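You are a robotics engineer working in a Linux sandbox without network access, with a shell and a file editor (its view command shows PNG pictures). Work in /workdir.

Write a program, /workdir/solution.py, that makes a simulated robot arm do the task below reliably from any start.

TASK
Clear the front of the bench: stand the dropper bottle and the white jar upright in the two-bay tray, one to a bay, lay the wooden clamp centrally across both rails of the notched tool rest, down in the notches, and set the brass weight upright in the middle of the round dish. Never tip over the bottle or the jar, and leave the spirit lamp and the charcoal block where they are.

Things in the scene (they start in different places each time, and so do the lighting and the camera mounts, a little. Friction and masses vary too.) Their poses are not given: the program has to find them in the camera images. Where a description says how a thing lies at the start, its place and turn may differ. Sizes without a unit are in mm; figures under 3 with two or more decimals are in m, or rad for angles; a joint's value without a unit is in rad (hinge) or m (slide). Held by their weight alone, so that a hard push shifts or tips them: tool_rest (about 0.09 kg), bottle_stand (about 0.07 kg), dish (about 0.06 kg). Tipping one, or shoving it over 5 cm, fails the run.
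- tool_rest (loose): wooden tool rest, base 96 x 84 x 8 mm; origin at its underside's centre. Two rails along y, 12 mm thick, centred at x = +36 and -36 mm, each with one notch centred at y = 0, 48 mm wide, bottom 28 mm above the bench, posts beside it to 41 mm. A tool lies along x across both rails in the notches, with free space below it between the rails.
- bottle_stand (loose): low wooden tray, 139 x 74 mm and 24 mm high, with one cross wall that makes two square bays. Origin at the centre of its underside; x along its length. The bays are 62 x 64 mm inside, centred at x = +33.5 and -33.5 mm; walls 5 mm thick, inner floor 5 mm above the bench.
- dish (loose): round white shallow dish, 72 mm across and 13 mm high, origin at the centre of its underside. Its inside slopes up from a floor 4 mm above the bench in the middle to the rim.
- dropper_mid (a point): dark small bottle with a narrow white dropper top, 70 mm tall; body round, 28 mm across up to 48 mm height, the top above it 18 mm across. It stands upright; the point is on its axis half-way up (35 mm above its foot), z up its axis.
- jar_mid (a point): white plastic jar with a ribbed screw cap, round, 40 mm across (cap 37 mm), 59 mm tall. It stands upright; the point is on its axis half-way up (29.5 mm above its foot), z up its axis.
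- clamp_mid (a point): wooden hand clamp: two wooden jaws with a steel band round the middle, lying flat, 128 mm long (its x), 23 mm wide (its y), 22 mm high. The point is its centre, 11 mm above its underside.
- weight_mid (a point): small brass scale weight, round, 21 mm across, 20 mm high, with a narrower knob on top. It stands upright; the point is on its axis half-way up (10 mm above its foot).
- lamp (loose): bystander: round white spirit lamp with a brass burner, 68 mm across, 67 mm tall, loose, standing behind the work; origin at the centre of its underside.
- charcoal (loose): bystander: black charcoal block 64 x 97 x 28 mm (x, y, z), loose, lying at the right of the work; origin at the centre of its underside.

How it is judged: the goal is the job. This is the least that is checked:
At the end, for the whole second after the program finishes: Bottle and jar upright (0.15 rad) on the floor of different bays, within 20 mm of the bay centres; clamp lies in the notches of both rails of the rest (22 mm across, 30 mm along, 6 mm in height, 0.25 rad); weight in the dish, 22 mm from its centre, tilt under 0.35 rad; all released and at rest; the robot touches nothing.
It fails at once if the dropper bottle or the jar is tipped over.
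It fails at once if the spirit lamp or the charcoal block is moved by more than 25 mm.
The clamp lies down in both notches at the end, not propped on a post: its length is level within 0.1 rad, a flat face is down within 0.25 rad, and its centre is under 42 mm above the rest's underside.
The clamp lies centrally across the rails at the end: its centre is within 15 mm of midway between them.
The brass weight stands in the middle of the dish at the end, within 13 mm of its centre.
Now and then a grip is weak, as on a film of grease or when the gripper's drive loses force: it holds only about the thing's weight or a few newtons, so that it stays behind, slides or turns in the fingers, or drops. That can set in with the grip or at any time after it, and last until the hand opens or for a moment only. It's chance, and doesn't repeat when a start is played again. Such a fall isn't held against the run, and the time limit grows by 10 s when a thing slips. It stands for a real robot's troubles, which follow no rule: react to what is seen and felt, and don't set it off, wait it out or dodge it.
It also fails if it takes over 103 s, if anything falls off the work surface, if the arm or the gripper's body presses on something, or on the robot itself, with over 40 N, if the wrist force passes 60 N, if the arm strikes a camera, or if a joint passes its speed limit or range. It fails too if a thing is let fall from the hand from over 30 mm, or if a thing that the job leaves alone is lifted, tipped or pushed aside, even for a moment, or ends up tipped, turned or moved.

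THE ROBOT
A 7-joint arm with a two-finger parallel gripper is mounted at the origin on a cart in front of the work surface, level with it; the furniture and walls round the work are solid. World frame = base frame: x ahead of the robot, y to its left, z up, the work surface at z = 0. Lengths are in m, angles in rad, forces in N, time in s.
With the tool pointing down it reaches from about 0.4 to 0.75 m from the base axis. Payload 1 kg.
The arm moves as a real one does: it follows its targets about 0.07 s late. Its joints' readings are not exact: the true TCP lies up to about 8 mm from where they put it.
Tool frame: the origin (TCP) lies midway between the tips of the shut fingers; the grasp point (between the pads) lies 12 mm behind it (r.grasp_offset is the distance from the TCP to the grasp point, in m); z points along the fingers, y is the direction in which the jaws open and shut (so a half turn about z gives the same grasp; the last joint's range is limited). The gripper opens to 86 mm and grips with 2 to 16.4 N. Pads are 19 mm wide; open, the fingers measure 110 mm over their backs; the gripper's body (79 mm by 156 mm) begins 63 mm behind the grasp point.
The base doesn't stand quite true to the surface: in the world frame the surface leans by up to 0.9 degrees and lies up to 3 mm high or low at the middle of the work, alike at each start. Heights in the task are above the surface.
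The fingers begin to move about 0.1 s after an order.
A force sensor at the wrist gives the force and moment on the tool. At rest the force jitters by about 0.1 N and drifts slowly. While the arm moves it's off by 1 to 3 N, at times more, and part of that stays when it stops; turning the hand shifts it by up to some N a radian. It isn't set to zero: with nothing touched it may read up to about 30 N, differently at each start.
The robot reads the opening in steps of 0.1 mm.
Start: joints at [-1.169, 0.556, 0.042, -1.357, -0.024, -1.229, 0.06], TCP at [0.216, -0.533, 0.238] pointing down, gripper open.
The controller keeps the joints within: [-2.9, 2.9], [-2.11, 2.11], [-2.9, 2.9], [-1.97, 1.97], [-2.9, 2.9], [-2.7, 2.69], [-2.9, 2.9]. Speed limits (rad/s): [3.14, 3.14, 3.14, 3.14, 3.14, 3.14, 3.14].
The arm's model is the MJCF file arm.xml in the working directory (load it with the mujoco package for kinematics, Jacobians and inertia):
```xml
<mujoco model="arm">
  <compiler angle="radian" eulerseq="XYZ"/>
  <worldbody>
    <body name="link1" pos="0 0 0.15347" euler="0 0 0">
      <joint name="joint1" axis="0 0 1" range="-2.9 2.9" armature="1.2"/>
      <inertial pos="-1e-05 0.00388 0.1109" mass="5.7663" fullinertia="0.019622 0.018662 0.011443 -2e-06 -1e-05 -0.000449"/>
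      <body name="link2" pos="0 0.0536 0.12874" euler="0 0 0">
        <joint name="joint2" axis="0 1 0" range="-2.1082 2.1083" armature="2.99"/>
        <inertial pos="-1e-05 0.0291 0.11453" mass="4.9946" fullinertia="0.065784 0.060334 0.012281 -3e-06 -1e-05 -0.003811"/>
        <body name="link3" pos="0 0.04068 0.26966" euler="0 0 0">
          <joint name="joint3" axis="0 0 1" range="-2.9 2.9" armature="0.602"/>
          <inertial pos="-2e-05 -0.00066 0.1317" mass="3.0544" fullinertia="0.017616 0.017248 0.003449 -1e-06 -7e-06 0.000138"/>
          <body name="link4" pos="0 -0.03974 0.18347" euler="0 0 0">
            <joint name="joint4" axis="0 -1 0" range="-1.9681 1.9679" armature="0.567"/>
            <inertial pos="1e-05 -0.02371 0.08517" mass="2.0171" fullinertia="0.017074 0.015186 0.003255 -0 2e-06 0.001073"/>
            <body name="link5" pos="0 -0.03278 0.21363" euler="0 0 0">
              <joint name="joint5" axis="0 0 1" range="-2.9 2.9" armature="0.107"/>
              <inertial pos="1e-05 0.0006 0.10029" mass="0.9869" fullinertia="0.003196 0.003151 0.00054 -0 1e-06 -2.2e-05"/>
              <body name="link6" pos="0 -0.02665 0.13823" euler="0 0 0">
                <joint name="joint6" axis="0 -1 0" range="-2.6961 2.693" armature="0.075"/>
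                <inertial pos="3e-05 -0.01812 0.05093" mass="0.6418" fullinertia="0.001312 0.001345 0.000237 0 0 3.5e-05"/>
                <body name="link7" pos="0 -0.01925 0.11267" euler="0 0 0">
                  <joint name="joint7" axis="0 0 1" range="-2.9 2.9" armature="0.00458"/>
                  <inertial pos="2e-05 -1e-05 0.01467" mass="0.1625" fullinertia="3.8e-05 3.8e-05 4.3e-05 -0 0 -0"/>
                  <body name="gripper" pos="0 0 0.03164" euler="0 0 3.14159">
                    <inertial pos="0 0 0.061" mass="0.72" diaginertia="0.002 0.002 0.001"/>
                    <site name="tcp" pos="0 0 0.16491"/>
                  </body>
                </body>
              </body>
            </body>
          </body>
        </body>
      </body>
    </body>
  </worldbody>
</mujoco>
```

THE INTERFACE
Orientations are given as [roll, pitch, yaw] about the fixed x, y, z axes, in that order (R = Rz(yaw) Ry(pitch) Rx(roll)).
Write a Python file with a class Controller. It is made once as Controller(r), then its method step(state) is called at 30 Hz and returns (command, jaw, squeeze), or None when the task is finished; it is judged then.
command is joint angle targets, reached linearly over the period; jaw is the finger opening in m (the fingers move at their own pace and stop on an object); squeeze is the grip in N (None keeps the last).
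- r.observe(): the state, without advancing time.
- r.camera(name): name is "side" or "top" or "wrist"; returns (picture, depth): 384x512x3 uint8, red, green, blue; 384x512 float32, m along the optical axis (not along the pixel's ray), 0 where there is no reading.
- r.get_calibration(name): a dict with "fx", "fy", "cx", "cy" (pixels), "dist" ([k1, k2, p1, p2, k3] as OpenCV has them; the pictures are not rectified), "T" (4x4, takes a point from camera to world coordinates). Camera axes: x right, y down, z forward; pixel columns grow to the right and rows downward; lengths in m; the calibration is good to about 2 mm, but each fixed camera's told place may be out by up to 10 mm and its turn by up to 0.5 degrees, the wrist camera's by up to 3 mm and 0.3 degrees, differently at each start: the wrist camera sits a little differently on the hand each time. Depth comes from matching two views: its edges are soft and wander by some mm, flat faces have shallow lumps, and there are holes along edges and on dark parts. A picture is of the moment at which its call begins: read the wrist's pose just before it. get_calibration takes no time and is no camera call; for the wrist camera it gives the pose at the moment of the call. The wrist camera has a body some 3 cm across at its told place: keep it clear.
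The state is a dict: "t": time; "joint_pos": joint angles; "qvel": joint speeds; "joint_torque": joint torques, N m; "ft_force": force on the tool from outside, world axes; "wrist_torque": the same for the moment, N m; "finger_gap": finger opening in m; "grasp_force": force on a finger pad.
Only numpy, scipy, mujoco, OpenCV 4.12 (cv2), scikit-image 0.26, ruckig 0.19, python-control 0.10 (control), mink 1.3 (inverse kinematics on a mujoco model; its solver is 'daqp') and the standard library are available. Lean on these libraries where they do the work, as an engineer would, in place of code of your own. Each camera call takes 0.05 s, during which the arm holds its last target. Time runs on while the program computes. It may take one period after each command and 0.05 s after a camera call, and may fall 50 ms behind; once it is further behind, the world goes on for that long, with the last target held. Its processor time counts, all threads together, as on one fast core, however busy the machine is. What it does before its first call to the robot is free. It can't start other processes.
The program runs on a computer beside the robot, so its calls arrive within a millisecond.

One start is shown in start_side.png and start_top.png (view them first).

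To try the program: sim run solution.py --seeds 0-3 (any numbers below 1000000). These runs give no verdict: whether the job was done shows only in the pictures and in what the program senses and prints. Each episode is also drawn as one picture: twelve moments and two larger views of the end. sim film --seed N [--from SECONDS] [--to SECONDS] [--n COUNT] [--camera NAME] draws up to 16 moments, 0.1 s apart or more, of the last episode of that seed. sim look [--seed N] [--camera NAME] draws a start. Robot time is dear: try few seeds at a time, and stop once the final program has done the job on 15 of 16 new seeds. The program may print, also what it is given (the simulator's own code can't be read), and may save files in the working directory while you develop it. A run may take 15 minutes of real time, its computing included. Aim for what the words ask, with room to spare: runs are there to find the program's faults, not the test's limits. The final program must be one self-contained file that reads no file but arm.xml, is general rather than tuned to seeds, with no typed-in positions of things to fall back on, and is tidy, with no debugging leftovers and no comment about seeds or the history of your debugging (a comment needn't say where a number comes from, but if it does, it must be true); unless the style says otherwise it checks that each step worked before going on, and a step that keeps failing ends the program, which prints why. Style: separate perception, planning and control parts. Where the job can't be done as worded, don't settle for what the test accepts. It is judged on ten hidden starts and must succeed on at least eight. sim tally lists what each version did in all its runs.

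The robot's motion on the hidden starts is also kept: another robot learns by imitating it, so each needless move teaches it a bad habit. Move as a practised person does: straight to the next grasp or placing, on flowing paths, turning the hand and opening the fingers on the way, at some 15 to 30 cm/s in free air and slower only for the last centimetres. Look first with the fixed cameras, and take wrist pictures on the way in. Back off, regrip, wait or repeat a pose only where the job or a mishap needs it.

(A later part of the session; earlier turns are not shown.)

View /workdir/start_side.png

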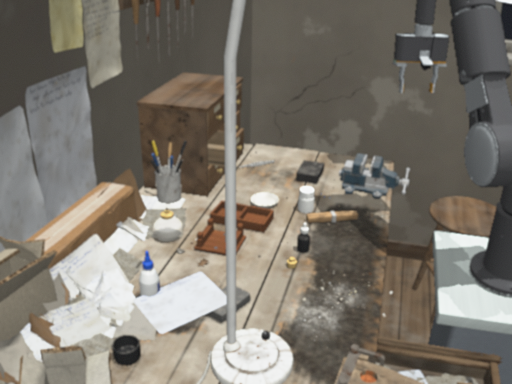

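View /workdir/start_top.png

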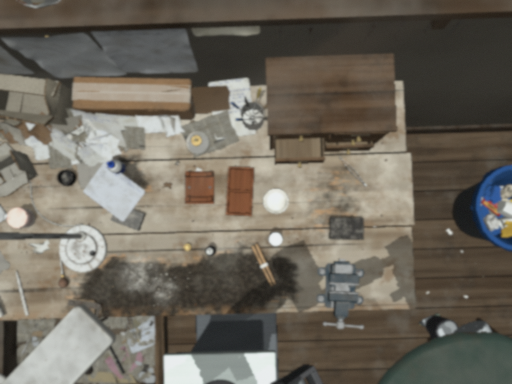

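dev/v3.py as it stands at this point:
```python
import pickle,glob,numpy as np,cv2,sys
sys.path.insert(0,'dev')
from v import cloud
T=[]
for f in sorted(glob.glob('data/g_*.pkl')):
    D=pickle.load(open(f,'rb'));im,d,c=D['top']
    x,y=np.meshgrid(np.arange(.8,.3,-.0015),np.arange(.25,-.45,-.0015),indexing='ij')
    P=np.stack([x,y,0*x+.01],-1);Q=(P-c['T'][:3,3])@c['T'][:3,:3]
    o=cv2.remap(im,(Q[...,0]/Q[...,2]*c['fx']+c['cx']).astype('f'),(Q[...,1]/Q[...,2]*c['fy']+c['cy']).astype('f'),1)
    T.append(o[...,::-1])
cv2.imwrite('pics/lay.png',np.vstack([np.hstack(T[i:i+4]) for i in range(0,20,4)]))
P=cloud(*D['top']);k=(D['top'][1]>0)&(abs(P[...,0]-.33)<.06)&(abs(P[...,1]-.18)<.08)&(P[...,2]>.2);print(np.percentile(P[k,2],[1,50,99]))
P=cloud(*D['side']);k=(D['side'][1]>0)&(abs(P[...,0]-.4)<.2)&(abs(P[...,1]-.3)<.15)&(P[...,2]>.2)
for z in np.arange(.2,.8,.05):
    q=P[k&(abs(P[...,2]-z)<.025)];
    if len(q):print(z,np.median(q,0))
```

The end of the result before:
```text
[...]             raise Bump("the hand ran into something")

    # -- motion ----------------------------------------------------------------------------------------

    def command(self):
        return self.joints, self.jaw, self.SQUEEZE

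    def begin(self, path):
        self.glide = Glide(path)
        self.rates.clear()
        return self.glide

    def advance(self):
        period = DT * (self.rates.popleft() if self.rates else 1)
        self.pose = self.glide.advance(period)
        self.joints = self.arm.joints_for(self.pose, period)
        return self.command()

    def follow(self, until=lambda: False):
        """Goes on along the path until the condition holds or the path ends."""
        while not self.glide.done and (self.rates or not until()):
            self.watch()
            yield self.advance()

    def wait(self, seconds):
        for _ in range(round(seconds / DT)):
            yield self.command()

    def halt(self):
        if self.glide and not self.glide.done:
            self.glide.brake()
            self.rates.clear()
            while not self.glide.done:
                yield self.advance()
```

```bash
cd /workdir; cat > /tmp/c.py <<'E'
import pickle,glob
exec(open('solution.py').read())
np.set_printoptions(precision=0,suppress=True,linewidth=190)
D=pickle.load(open(sorted(glob.glob('data/g_*.pkl'))[6],'rb'));im,d,c=D['top'];arm=Arm();q=D['st']['joint_pos'];arm.start(q);pose=arm.pose(q)
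W=World(*Survey().run(Camera(c,1,.15),im,d,c['T'],pose));P=Planner(W,arm,np.array([.073,-.024,.146]));print(P.seat('clamp')*1e3,W.poses['clamp']*1e3)
i,j=Grid.cells(P.seat('clamp'));print((Grid.ORIGIN[0]+(i+np.arange(10,44,2))*.003)*1e3);print(W.clutter[i+10:i+44:2,j-30:j+31:5].T*1e3)
for p in(0,-.13,-.25,-.5):
    g=P.grip('clamp',-p,((0,.003),(0,.0035)));h=hand_for(P.seat('clamp'),g)[None]
    print(p,arm.reaches(hand_for(W.poses['clamp'],g)),[round(1e3*(h[0,2]-P.floor(Grid.widen(W.heights({}),m)+m/2,h,P.body)[0])) for m in(.003,.009,.015,.021)])
E
python /tmp/c.py
```

```text
[ 609. -255.   28.    0.    0.] [474. 117.   0.   0.   0.]
[639. 645. 651. 657. 663. 669. 675. 681. 687. 693. 699. 705. 711. 717. 723. 729. 735.]
[[  0.   0.   0.   0.   0.   0.   0.   0.   0.   0.   0.   0.   0.  41. 165. 186. 222.]
 [  0.   0.   0.   0.   0.   0.   0.   0.   0.   0.   7.   0.  21. 108. 190. 230. 245.]
 [  0.   0.   0.   0.   0.   0.   0.  11.  18.   0.  48.  66.  72.  91. 187. 176. 216.]
 [  0.   0.   0.   0.   0.  41.  51.  83. 114. 109. 105. 104. 105. 105. 142. 182. 231.]
 [  0.   0.   0.   0.   0.  46.  77.  72. 112. 100.  97.  95.  93.  98. 177. 171. 180.]
 [  0.   0.   0.   0.   0.  40.  76.  90. 112. 100.  96.  94.  92. 101. 191. 182. 159.]
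 [  0.   0.   0.   0.   0.  61.  96. 120. 112. 100.  94.  94.  92.  91. 153. 176. 184.]
 [  0.   0.   0.   0.   0.  55.  99. 123. 114. 100.  95.  93.  94. 124. 175. 227. 245.]
 [  0.   0.   0.   0.   0.  12.  80.  49.  77. 100.  94.  93.  93.  94. 150. 181. 183.]
 [  0.   0.   0.   0.   0.   8.  78.  59. 109.  97.  93.  93.  94.  95. 161. 188. 170.]
 [  0.   0.   0.   0.   0.   0.  81.  65. 106.  99.  95.  94.  93.  93. 165. 185. 168.]
 [  0.   0.   0.   0.   0.   0.  66.  57. 104.  94.  94.  95.  97. 102. 180. 190. 224.]
 [  0.   0.   0.   0.   0.   0.   0.   0.   0.   0.   0.   0.   0.   0. 130. 122. 145.]]
0 True [23, 15, -44, -54]
-0.13 True [36, 28, 22, 19]
-0.25 True [95, 36, 33, 30]
-0.5 False [81, 78, 75, 72]
```

```bash
cd /workdir && cat parts/0_head.py parts/1_perc.py
```

```bash
cd /workdir && cat parts/2_plan.py
```

```bash
cd /workdir && cat parts/3_ctrl.py; cat dev/dry.py dev/log_tail.py /tmp/c.py
```

```text
"""Clear the front of the bench: bottle and jar into the tray, clamp onto the rest, weight into the dish.

Perception  finds everything with the top camera, then fits solid models to wrist depth on the move.
Planning    chooses the order, the hand's turn and arched paths against a height map of the bench.
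Control     follows the paths, watches grip and wrist force, checks each step and recovers from slips.

A pose is (x, y, z, yaw, pitch), with R = Rz(yaw) Ry(pitch). A thing's origin is the centre of its
underside. The hand's origin is the TCP, with x towards the wrist camera and z back along the fingers,
so that pitch 0 points straight down. Lengths are in m unless a name or a comment says mm.
"""
import itertools
from collections import Counter, deque
from dataclasses import dataclass

import cv2
import mink
import mujoco
import numpy as np
import ruckig
from scipy import fft, ndimage
from scipy.optimize import least_squares

cv2.setNumThreads(1)

DT = 1 / 30
MM = 1e-3


class Mishap(Exception):
    """A step did not work, but may be tried again."""


class Slip(Mishap):
    """The held thing has moved in the fingers, or the grip has failed."""


class Bump(Mishap):
    """The wrist has felt a contact where none was expected."""


class GiveUp(Exception):
    """The job cannot be finished."""


# ======================================================================================================
# Geometry and models
# ======================================================================================================

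def rotation(pose):
    """Rotation matrix of a pose, or of each of an array of poses."""
    pose = np.asarray(pose)
    cy, sy, cp, sp = np.cos(pose[..., 3]), np.sin(pose[..., 3]), np.cos(pose[..., 4]), np.sin(pose[..., 4])
    rows = [cy * cp, -sy, cy * sp, sy * cp, cy, sy * sp, -sp, 0 * cp, cp]
    return np.stack(rows, -1).reshape(pose.shape[:-1] + (3, 3))


def to_world(pose, points):
    return points @ np.swapaxes(rotation(pose), -1, -2) + pose[..., None, :3]


def to_local(pose, points):
    return (points - pose[..., None, :3]) @ rotation(pose)


def holding(hand, grip):
    """Pose of a held thing. A grip is the thing's (x, z, pitch) in the hand's frame."""
    return np.r_[to_world(hand, np.array([[grip[0], 0, grip[1]]]))[0], hand[3], hand[4] + grip[2]]


def hand_for(pose, grip):
    """Pose of the hand that holds a thing at `pose` with `grip`."""
    hand = pose - np.array([0, 0, 0, 0, grip[2]])
    hand[..., :3] -= rotation(hand) @ np.array([grip[0], 0, grip[1]])
    return hand


def grip_of(hand, pose):
    """The grip with which the hand holds a thing that faces the same way as the hand does."""
    x, _, z = to_local(hand, pose[None, :3])[0]
    return np.array([x, z, pose[4] - hand[4]])


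def lattice(*axes):
    return np.stack(np.meshgrid(*axes, indexing="ij"), -1).reshape(-1, len(axes))


def thin(points, count):
    return points[np.linspace(0, len(points) - 1, min(count, len(points))).astype(int)]


def slab(*excess):
    """Signed distance to a box or a drum, given how far a point lies outside it along each axis."""
    outside = np.sqrt(sum(np.maximum(e, 0) ** 2 for e in excess))
    return outside + np.minimum(np.maximum.reduce(excess), 0)


def box(x, y, z, length, width, bottom, top):
    return slab(abs(x) - length / 2, abs(y) - width / 2, np.maximum(bottom - z, z - top))


def drums(x, y, z, *tiers):
    """A stack of round tiers, each given as (diameter, top)."""
    radius = np.hypot(x, y)
    return np.minimum.reduce([slab(radius - across / 2, np.maximum(-z, z - top)) for across, top in tiers])


def tray_mm(x, y, z):
    return np.maximum(box(x, y, z, 139, 74, 0, 24), -box(abs(x) - 33.5, y, z, 62, 64, 5, 99))


def rest_mm(x, y, z):
    rails = np.maximum(box(abs(x) - 36, y, z, 12, 76, 0, 41), -box(x, y, z, 200, 48, 28, 99))
    return np.minimum(box(x, y, z, 96, 84, 0, 8), rails)


def dish_mm(x, y, z):
    inside = 4.5 + 0.9 * np.maximum(np.hypot(x, y) - 26, 0)
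    return np.maximum(drums(x, y, z, (72, 13)), 0.8 * (z - inside))


def clamp_mm(x, y, z):
    return np.minimum(box(x, y, z, 128, 20, 0, 20), box(x, y, z, 12, 23, 0, 22))


def bottle_mm(x, y, z):
    return drums(x, y, z, (28, 39), (18, 59), (7, 70))


def jar_mm(x, y, z):
    return drums(x, y, z, (39, 41), (37, 59))


def weight_mm(x, y, z):
    return drums(x, y, z, (21, 13.5), (12, 20))


class Shape:
    """A solid, given by its signed distance in mm, with sample points on its skin and just under it."""

    def __init__(self, distance_mm, size_mm, colour=None, colour_share=0.55):
        self.distance_mm = distance_mm
        self.size = np.array(size_mm) * MM
        self.colour = colour
        self.colour_share = colour_share    # how much its colour counts, beside its height, in the survey
        self.round = size_mm[0] == size_mm[1]
        self.radius = np.linalg.norm(self.size[:2]) / 2 if not self.round else self.size[0] / 2
        half = self.size / 2
        grid = lattice(*(np.linspace(-h, h, int(2 * h / MM) + 1) for h in half)) + [0, 0, half[2]]
        grid = np.random.default_rng(0).permutation(grid)
        distance = self.distance(grid)
        self.skin = grid[abs(distance) < 0.6 * MM][:4000]
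        self.core = grid[abs(distance + 2 * MM) < 0.6 * MM][:600]

    def distance(self, points):
        return self.distance_mm(*np.moveaxis(points / MM, -1, 0)) * MM

    def span(self, pitch):
        """Heights of its lowest and its highest point above its origin."""
        heights = self.skin[:, 2] * np.cos(pitch) - self.skin[:, 0] * np.sin(pitch)
        return heights.min(), heights.max()

    def on_end(self, pose):
        """Whether it is round and its axis vertical, so that its yaw means nothing."""
        return self.round and abs(np.sin(pose[4])) < 1e-6


SHAPES = {
    "tray": Shape(tray_mm, (139, 74, 24), "red"),
    "rest": Shape(rest_mm, (96, 84, 41), "red"),
    "jar": Shape(jar_mm, (40, 40, 59), "white", 0.25),
    "dish": Shape(dish_mm, (72, 72, 13), "white"),
    "clamp": Shape(clamp_mm, (128, 23, 22)),
    "bottle": Shape(bottle_mm, (28, 28, 70)),
    "weight": Shape(weight_mm, (21, 21, 20), "yellow"),
}


@dataclass(frozen=True)
class Item:
    """How a thing is moved."""
    holder: str
    seat: float     # height of its underside in the holder
    hold: float     # height above its underside at which the pads should meet it
    tips: float     # least height of the fingertips above its underside that keeps them off the holder
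    play: float     # how far from its place it may end up


ITEMS = {
    "bottle": Item("tray", 5.5 * MM, 30 * MM, 23 * MM, 15 * MM),
    "jar": Item("tray", 5.5 * MM, 30 * MM, 23 * MM, 15 * MM),
    "clamp": Item("rest", 28 * MM, 11 * MM, 3.5 * MM, 11 * MM),
    "weight": Item("dish", 7 * MM, 7 * MM, 4 * MM, 9 * MM),
}
BAY_OFFSET = 33.5 * MM

JAW_MAX = 86 * MM
FINGER_THICKNESS = 12 * MM
FINGER_HALF_WIDTH = 9.5 * MM
BODY_HALF = np.array([39.5, 78]) * MM
BODY_HEIGHT = 74.5 * MM     # of the gripper's body above the TCP
REACH = (0.33, 0.76)        # distances from the base axis within which things are looked for


# ======================================================================================================
# Perception
# ======================================================================================================

class Camera:
    """Turns a camera's depth pictures into points, and points into pixels."""

    def __init__(self, calibration, stride, max_step):
        c = calibration
        self.matrix = np.array([[c["fx"], 0, c["cx"]], [0, c["fy"], c["cy"]], [0, 0, 1]])
        self.dist = np.asarray(c["dist"], float)
        self.stride = stride
        self.max_step = max_step    # between neighbouring pixels, as a share of the depth
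        rows, cols = np.mgrid[0:384:stride, 0:512:stride].astype(np.float32)
        flat = cv2.undistortPoints(np.dstack([cols, rows]).reshape(-1, 1, 2), self.matrix, self.dist)
        self.rays = np.dstack([flat.reshape(rows.shape + (2,)), np.ones_like(rows)])

    def points(self, depth, frame):
        """The points of a depth picture, and the mask of pixels they come from: no holes, no smeared edges."""
        smooth = cv2.medianBlur(depth, 3)
        step = cv2.morphologyEx(smooth, cv2.MORPH_GRADIENT, np.ones((3, 3), np.uint8))
        valid = (step < self.max_step * smooth)[::self.stride, ::self.stride]
        local = self.rays[valid] * smooth[::self.stride, ::self.stride][valid][:, None]
        return local @ frame[:3, :3].T + frame[:3, 3], valid

    def project(self, points, frame):
        """Pixel (column, row) and depth of each point."""
        local = (points - frame[:3, 3]) @ frame[:3, :3]
        flat = local[:, :2] / np.maximum(local[:, 2:], MM)
        flat *= 1 + self.dist[0] * (flat ** 2).sum(1, keepdims=True)
        return np.rint(flat @ self.matrix[:2, :2] + self.matrix[:2, 2]).astype(int), local[:, 2]


def fit_bench(points, tolerance):
    """The bench as (a, b, c) of the plane z = a x + b y + c."""
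    points = thin(points[abs(points[:, 2]) < 0.03], 3000)
    if len(points) < 100:
        return None
    basis = np.c_[points[:, :2], np.ones(len(points))]
    plane = np.array([0, 0, np.percentile(points[:, 2], 35)])
    for band in (6 * MM + tolerance, 2 * MM + tolerance, tolerance, tolerance):
        near = abs(points[:, 2] - basis @ plane) < band
        plane = np.linalg.lstsq(basis[near], points[near, 2], rcond=None)[0]
    return plane


def level(plane, points):
    """Height of a plane below each point."""
    return points[..., :2] @ plane[:2] + plane[2]


class Grid:
    """The cells of the maps of the bench: rows run along x, columns along y."""
    CELL = 3 * MM
    ORIGIN = np.array([0.15, -0.66])
    SHAPE = (256, 384)

    @classmethod
    def cells(cls, points):
        index = np.rint((points[..., :2] - cls.ORIGIN) / cls.CELL).astype(int)
        return np.clip(index[..., 0], 0, cls.SHAPE[0] - 1), np.clip(index[..., 1], 0, cls.SHAPE[1] - 1)

    @classmethod
    def centres(cls):
        return np.dstack(np.indices(cls.SHAPE)) * cls.CELL + cls.ORIGIN

    @classmethod
    def average(cls, points, values):
        """A map of the local mean of the points' values."""
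        flat = np.ravel_multi_index(cls.cells(points), cls.SHAPE)
        total, count = (cv2.GaussianBlur(np.bincount(flat, w, np.prod(cls.SHAPE)).reshape(cls.SHAPE)
                                         .astype(np.float32), (0, 0), 0.8) for w in (values, None))
        return total / (count + 0.02)

    @classmethod
    def widen(cls, heights, margin):
        size = 2 * round(margin / cls.CELL) + 1
        return cv2.dilate(heights, cv2.getStructuringElement(cv2.MORPH_ELLIPSE, (size, size)))


def within_reach(points):
    distance = np.hypot(points[..., 0], points[..., 1])
    return (distance > REACH[0]) & (distance < REACH[1]) & (points[..., 0] > abs(points[..., 1]))


class Survey:
    """The first look: finds the things in the top camera's picture and maps whatever else stands about.

    Each thing is matched against maps of height and colour. The score is 1 where the maps equal its
    template and 0 where they are blank.
    """
    RIM = 9 * MM            # bare bench expected round a thing
    HEADROOM = 0.33         # anything higher hangs above the hand
    MIN_SCORE = 0.25

    def __init__(self):
        self.centres = Grid.centres()
        self.templates = {name: [self._template(shape, yaw) for yaw in self._yaws(shape)]
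                          for name, shape in SHAPES.items()}

    @staticmethod
    def _yaws(shape):
        return [0.0] if shape.round else np.arange(-np.pi / 2, np.pi / 2, np.pi / 20)

    def _template(self, shape, yaw):
        """The cells a thing covers, and the spectra to multiply with those of each map and of its square."""
        reach = int((shape.radius + self.RIM) / Grid.CELL) + 1
        skin = to_world(np.array([0, 0, 0, yaw, 0]), shape.skin)
        fine = np.zeros((3 * (2 * reach + 1),) * 2, np.float32)
        np.maximum.at(fine, tuple(np.rint(3 * skin[:, :2] / Grid.CELL).astype(int).T + 3 * reach + 1), skin[:, 2])
        fine = cv2.morphologyEx(fine, cv2.MORPH_CLOSE, np.ones((5, 5), np.uint8))
        heights, foot = (cv2.GaussianBlur(a.astype(np.float32), (0, 0), 4)[1::3, 1::3] for a in (fine, fine > 0))
        window = Grid.widen((foot > 0.5).astype(np.float32), self.RIM)
        layers = [(heights, 1.0)]
        if shape.colour:
            layers = [(heights, 1 - shape.colour_share), (foot, shape.colour_share)]
        spectra = []
        for template, share in layers:
            scale = share / (template ** 2 * window).sum()
            for kernel in (2 * scale * template * window, -scale * window):
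                padded = np.zeros(Grid.SHAPE, np.float32)
                padded[:len(kernel), :len(kernel)] = kernel
                spectra.append(fft.rfft2(np.roll(padded, -reach, (0, 1))).conj())
        return yaw, np.argwhere(window > 0) - reach, spectra

    @staticmethod
    def _colours(points, rgb, on_bench):
        """Maps, from 0 to 1, of how much whiter, redder and yellower than the bench each cell is."""
        r, g, b = np.log((rgb + 8.0) / (np.percentile(rgb[on_bench][::7], 65, axis=0) + 8.0)).T
        cues = {"white": (b - 0.12) / 0.15, "red": (r - g - 0.12) / 0.15,
                "yellow": np.minimum((g - b - 0.08) / 0.15, (g + 1.2) / 0.2)}
        return {name: Grid.average(points, np.clip(cue, 0, 1)) for name, cue in cues.items()}

    def _match(self, name, maps, vacant):
        """The best cell and yaw for a thing, and the cells it covers there."""
        spectra = [fft.rfft2(power) for layer in maps for power in (layer, layer ** 2)]
        best_score, best = self.MIN_SCORE, None
        for yaw, cover, kernels in self.templates[name]:
            score = fft.irfft2(sum(s * k for s, k in zip(spectra, kernels)), Grid.SHAPE) * vacant
            cell = np.unravel_index(score.argmax(), Grid.SHAPE)
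            if score[cell] > best_score:
                best_score, best = score[cell], (cell, yaw, tuple((cover + cell).T))
        if best is None:
            raise GiveUp(f"the top camera does not show the {name}")
        return best

    def run(self, camera, picture, depth, frame, hand):
        """Returns the pose of each thing, and the height map of everything else."""
        points, valid = camera.points(depth, frame)
        on_hand = (np.hypot(*(points[:, :2] - hand[:2]).T) < 0.14) & (points[:, 2] > hand[2] - 0.03)
        keep = (points[:, 2] > -0.04) & (points[:, 2] < self.HEADROOM) & ~on_hand
        points, rgb = points[keep], picture[valid][keep]
        in_reach = within_reach(points)
        plane = fit_bench(points[in_reach], 4 * MM)
        if plane is None:
            raise GiveUp("the top camera does not show the bench")
        points[:, 2] -= level(plane, points)
        heights = Grid.average(points, np.maximum(points[:, 2], -3 * MM))
        colours = self._colours(points, rgb, in_reach & (abs(points[:, 2]) < 4 * MM))
        vacant = within_reach(self.centres)
        poses = {}
        for name, shape in SHAPES.items():
            maps = [heights, colours[shape.colour]] if shape.colour else [heights]
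            cell, yaw, covered = self._match(name, maps, vacant)
            poses[name] = np.array([*self.centres[cell], 0, yaw, 0])
            for layer in (heights, *colours.values(), vacant):
                layer[covered] = 0
        return poses, np.where(heights > 7 * MM, heights, 0).astype(np.float32)


def mount_error(points, gap):
    """How far the wrist camera's told place is out, from where it sees the open fingers (hand frame).

    The marks are the fingers' front faces, the pads' inner faces and the ledges above the pads.
    """
    ledge_height = 29.8 * MM
    x, y, z = points[(abs(points[:, 0]) < 0.02) & (abs(abs(points[:, 1]) - gap / 2) < 0.015)].T
    marks = []
    for side in (-1, 1):
        front = x[(y * side > 0) & (z > 0.01) & (z < 0.06)]
        if len(front) < 50:
            return np.zeros(3)
        front = np.percentile(front, 85)
        middle = (y * side > 0) & (abs(x - front + 9 * MM) < 6 * MM)
        pad = y[middle & (z > 8 * MM) & (z < 22 * MM)]
        if len(pad) < 5:
            return np.zeros(3)
        pad = np.median(pad)
        ledge = z[middle & (abs(z - ledge_height) < 6 * MM) & (abs(y - pad - side * 1.5 * MM) < 0.7 * MM)]
        marks.append([front, pad, np.percentile(ledge, 70) if len(ledge) > 2 else ledge_height])
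    return np.clip(np.mean(marks, 0) - [FINGER_HALF_WIDTH, 0, ledge_height], -3 * MM, 3 * MM)


def offsets(x=0.0, y=0.0, z=0.0, yaw=0.0, pitch=0.0):
    """A lattice of pose changes, up to the given size either way along each axis."""
    steps = (4 * MM, 4 * MM, 4 * MM, 0.1, 0.15)
    return lattice(*(step * np.arange(-round(span / step), round(span / step) + 1)
                     for span, step in zip((x, y, z, yaw, pitch), steps)))


class View:
    """The points of a wrist picture that may belong to a thing, in the frame in which `frame` is given."""

    def __init__(self, camera, depth, frame, points):
        self.camera, self.depth, self.frame, self.points = camera, depth, frame, points
        self.eye = frame[:3, 3]

    def only(self, keep):
        return View(self.camera, self.depth, self.frame, self.points[keep])

    def near(self, shape, pose, margin):
        """Mask of the points within `margin` of a thing."""
        reach = np.linalg.norm(shape.size * [0.5, 0.5, 1]) + margin
        mask = (abs(self.points[:, 0] - pose[0]) < reach) & (abs(self.points[:, 1] - pose[1]) < reach)
        mask[mask] = shape.distance(to_local(pose, self.points[mask])) < margin
        return mask

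    def without(self, poses):
        """The same view less the points that the things at these poses account for."""
        keep = np.ones(len(self.points), bool)
        for name, pose in poses.items():
            keep &= ~self.near(SHAPES[name], pose, 3 * MM)
        return self.only(keep)

    def agreement(self, shape, poses, points, tolerance=3 * MM):
        """For each pose and point, from 0 to 1, how well the point lies on a face turned to the camera."""
        towards = self.eye - points
        nearer = points + 2 * MM * towards / np.linalg.norm(towards, axis=1, keepdims=True)
        at, before = (shape.distance(to_local(poses, p).astype(np.float32)) for p in (points, nearer))
        return np.exp(-(at / tolerance) ** 2) * (before > at)

    def refine(self, shape, pose, points, free):
        """The pose near the given one that fits the points best, changed only along the `free` axes."""
        points = thin(points, 700)
        points = points[self.agreement(shape, pose, points) > 0.02]
        if len(points) < 15:
            return pose
        basis = np.diag([MM, MM, MM, MM / shape.radius, MM / (shape.size.max() / 2)])[list(free)]

        def misfit(change):
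            distance = shape.distance(to_local(pose + change @ basis, points)) / MM
            return np.concatenate([distance, 0.2 * change], -1)

        def slope(change):
            nudge = 0.2 * np.eye(len(free))
            return (misfit(change + nudge) - misfit(change - nudge)).T / 0.4

        fit = least_squares(misfit, np.zeros(len(free)), slope, loss="cauchy", x_scale=4.0, max_nfev=15, ftol=1e-3)
        return pose + fit.x @ basis

    def evidence(self, shape, pose):
        """The shares of a thing that the picture confirms, and that the camera looks straight through."""
        core = to_world(pose, shape.core)
        pixels, expected = self.camera.project(core, self.frame)
        inside = ((pixels >= 0) & (pixels < self.depth.shape[::-1])).all(1)
        core, expected = core[inside], expected[inside]
        measured = self.depth[pixels[inside, 1], pixels[inside, 0]]
        hits = self.eye + (core - self.eye) * (measured / expected)[:, None]
        through = measured > expected + 1.5 * MM
        confirmed = (abs(shape.distance(to_local(pose, hits))) < 3 * MM) & ~through
        return confirmed.sum() / len(shape.core), through.sum() / len(shape.core)

    def share_seen(self, shape, pose):
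        """How much of a thing the picture confirms; 0 if much of it is contradicted."""
        confirmed, through = self.evidence(shape, pose)
        return confirmed if through < 0.25 * confirmed else 0.0

    def locate(self, shape, guess, changes, free, least_seen):
        """The pose of a thing that is within `changes` of the guess, or None if it is not seen there."""
        span = abs(changes).max(0)
        points = self.points[self.near(shape, guess, span[:3].max() + span[3:].max() * shape.size.max() / 2 + 6 * MM)]
        if len(points) < 15:
            return None
        starts = guess + changes
        pose = starts[self.agreement(shape, starts, thin(points, 160)).sum(1).argmax()]
        for _ in range(2):
            pose = self.refine(shape, pose, points, free)
        return pose if self.share_seen(shape, pose) >= least_seen else None

    def search(self, shape, plane):
        """The pose of a thing that may lie anywhere in the view, in any attitude; None if it is not there."""
        occupied = np.zeros(Grid.SHAPE, bool)
        occupied[Grid.cells(self.points)] = True
        labels = ndimage.label(ndimage.binary_dilation(occupied))[0][Grid.cells(self.points)]
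        if shape.round:
            turns = [(0, 0), (0, np.pi), *itertools.product(np.arange(12) * np.pi / 6, (0.5, 1.05, np.pi / 2, 2.1))]
        else:
            turns = list(itertools.product(np.arange(20) * np.pi / 20, (-0.3, 0, 0.3)))
        turns = np.c_[np.zeros((len(turns), 3)), turns]
        tops = rotation(turns)[..., 2] * shape.size[2] / 2
        tops[:, 2] = [shape.span(pitch)[1] for pitch in turns[:, 4]]
        best_score, best = 0.4, None
        for label, count in Counter(labels).most_common(4):
            points = self.points[labels == label]
            low, high = np.percentile(points, (3, 97), axis=0)
            if count < 20 or high[2] - level(plane, high) < 0.75 * shape.size.min():
                continue
            starts = turns.copy()
            starts[:, :3] = np.r_[(low + high)[:2] / 2, high[2]] - tops
            starts = starts[:, None] + offsets(4 * MM, 4 * MM, 4 * MM)
            scores = self.agreement(shape, starts, thin(points, 120)).sum(-1)
            for turn in {0, *np.argsort(-scores.max(1))[:30]}:
                pose = starts[turn, scores[turn].argmax()]
                for _ in range(2):
                    pose = self.refine(shape, pose, points, range(5))
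                sunk = pose[2] + shape.span(pose[4])[0] < level(plane, pose) - 0.1 * shape.size.max()
                score = self.agreement(shape, pose, points, 1.5 * MM).mean()
                score *= min(self.share_seen(shape, pose) / 0.6, 1)
                score *= 1 + 0.03 * np.cos(pose[4])     # the jar looks much the same either way up
                if score > best_score and not sunk:
                    best_score, best = score, pose
        return best


class WristCamera:
    """Splits each wrist picture into a view of the bench and a view of what is between the fingers."""

    def __init__(self, calibration, hand_frame, depth, gap):
        self.camera = Camera(calibration, 2, 0.06)
        self.mount = np.linalg.inv(hand_frame) @ calibration["T"]
        self.mount[:3, 3] -= mount_error(Camera(calibration, 1, 0.06).points(depth, self.mount)[0], gap)

    def views(self, depth, hand_frame, gap):
        """Returns the bench's plane (None if unseen), the view in the world and the view in the hand."""
        local, _ = self.camera.points(depth, self.mount)
        x, y, z = local.T
        finger = (abs(x) < FINGER_HALF_WIDTH + 3 * MM) & (abs(abs(y) - gap / 2 - 7 * MM) < 9 * MM) & (z > -3 * MM)
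        body = (abs(x) < BODY_HALF[0]) & (z > BODY_HEIGHT - 4 * MM)
        local = local[~finger & ~body]
        points = local @ hand_frame[:3, :3].T + hand_frame[:3, 3]
        plane = fit_bench(points, 1.2 * MM)
        raised = points[:, 2] > (3 * MM if plane is None else 3 * MM + level(plane, points))
        between = abs(local[:, 1]) < 25 * MM
        return (plane, View(self.camera, depth, hand_frame @ self.mount, points[raised]),
                View(self.camera, depth, self.mount, local[raised & between]))


class World:
    """What is known of the bench: where each thing is, and how high everything else stands."""

    def __init__(self, poses, clutter):
        self.poses = poses
        self.surveyed = dict(poses)
        self.surveyed_clutter = self.clutter = clutter
        self.errors = {}            # the survey's error at each thing that the wrist camera has found
        self.handled = set()        # things that may no longer stand flat on the bench
        self.plane = np.zeros(3)

    def confirmed(self, name):
        return name in self.errors

    def update(self, view, name, least_seen=0.25):
        """Refits a thing near its last known pose. Returns whether it was seen there."""
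        shape, guess = SHAPES[name], self.poses[name].copy()
        free = [0, 1] if shape.on_end(guess) else [0, 1, 3]
        if name in self.handled:
            free += [2] if shape.round else [2, 4]
        else:
            guess[2] = level(self.plane, guess)
        span = 4 * MM if self.confirmed(name) else 12 * MM if self.errors else 28 * MM
        view = view.only(view.near(shape, guess, span + 12 * MM)).without(self.others(name, confirmed=True))
        pose = view.locate(shape, guess, offsets(span, span), free, least_seen)
        if pose is None:
            return False
        self.poses[name] = pose
        if not self.confirmed(name):
            self.errors[name] = pose[:2] - self.surveyed[name][:2]
            self._shift_survey(np.mean(list(self.errors.values()), 0))
        return True

    def is_gone(self, view, name):
        """Whether the view shows that a thing is no longer at its last known pose."""
        return view.evidence(SHAPES[name], self.poses[name])[1] > 0.4 and not self.update(view, name)

    def put(self, name, pose):
        """Notes where a thing has been put or has fallen. Nearly on end or nearly flat is taken as quite so."""
        shape, pose = SHAPES[name], pose.copy()
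        pose[4] = np.arctan2(np.sin(pose[4]), np.cos(pose[4]))
        square = np.round(pose[4] / (np.pi / 2)) * np.pi / 2
        if abs(pose[4] - square) < (0.25 if shape.round else 0.05):
            middle = holding(pose, (0, shape.size[2] / 2, 0))
            pose = holding(np.r_[middle[:4], square], (0, -shape.size[2] / 2, 0))
        self.poses[name] = pose
        self.handled.add(name)
        self.errors.setdefault(name, np.mean(list(self.errors.values()) or [np.zeros(2)], 0))

    def on_bench(self, name, pose):
        """The pose lowered or raised until the thing touches the bench."""
        pose = pose.copy()
        pose[..., 2] = level(self.plane, pose) - SHAPES[name].span(pose.reshape(-1, 5)[0, 4])[0]
        return pose

    def _shift_survey(self, shift):
        self.clutter = np.roll(self.surveyed_clutter, np.rint(shift / Grid.CELL).astype(int), (0, 1))
        for name, pose in self.surveyed.items():
            if not self.confirmed(name):
                self.poses[name] = pose + np.r_[shift, level(self.plane, pose), 0, 0]

    def others(self, name, confirmed=False):
        return {other: pose for other, pose in self.poses.items()
                if other != name and (self.confirmed(other) or not confirmed)}

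    def search(self, view, name):
        """Looks for a thing among whatever in the view is not accounted for. Returns whether it was found."""
        view = view.without(self.others(name))
        clutter = Grid.widen(self.clutter, 6 * MM)[Grid.cells(view.points)]
        height = view.points[:, 2] - level(self.plane, view.points)
        stray = (clutter < 12 * MM) & (height > clutter + 6 * MM) & within_reach(view.points)
        pose = view.only(stray).search(SHAPES[name], self.plane)
        if pose is not None:
            self.put(name, pose)
        return pose is not None

    def heights(self, poses, padded=True):
        """Map of the height above the bench of the clutter and of the things at these poses.

        Tall clutter is padded, because the top camera misses small parts that stick out of it.
        """
        heights = self.clutter.copy()
        if padded:
            heights = np.maximum(heights, Grid.widen((heights + 6 * MM) * (heights > 0.11), 9 * MM))
        for name, pose in poses.items():
            skin = to_world(pose, SHAPES[name].skin)
            np.maximum.at(heights, Grid.cells(skin), (skin[:, 2] - level(self.plane, skin)).astype(np.float32))
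        return heights
```

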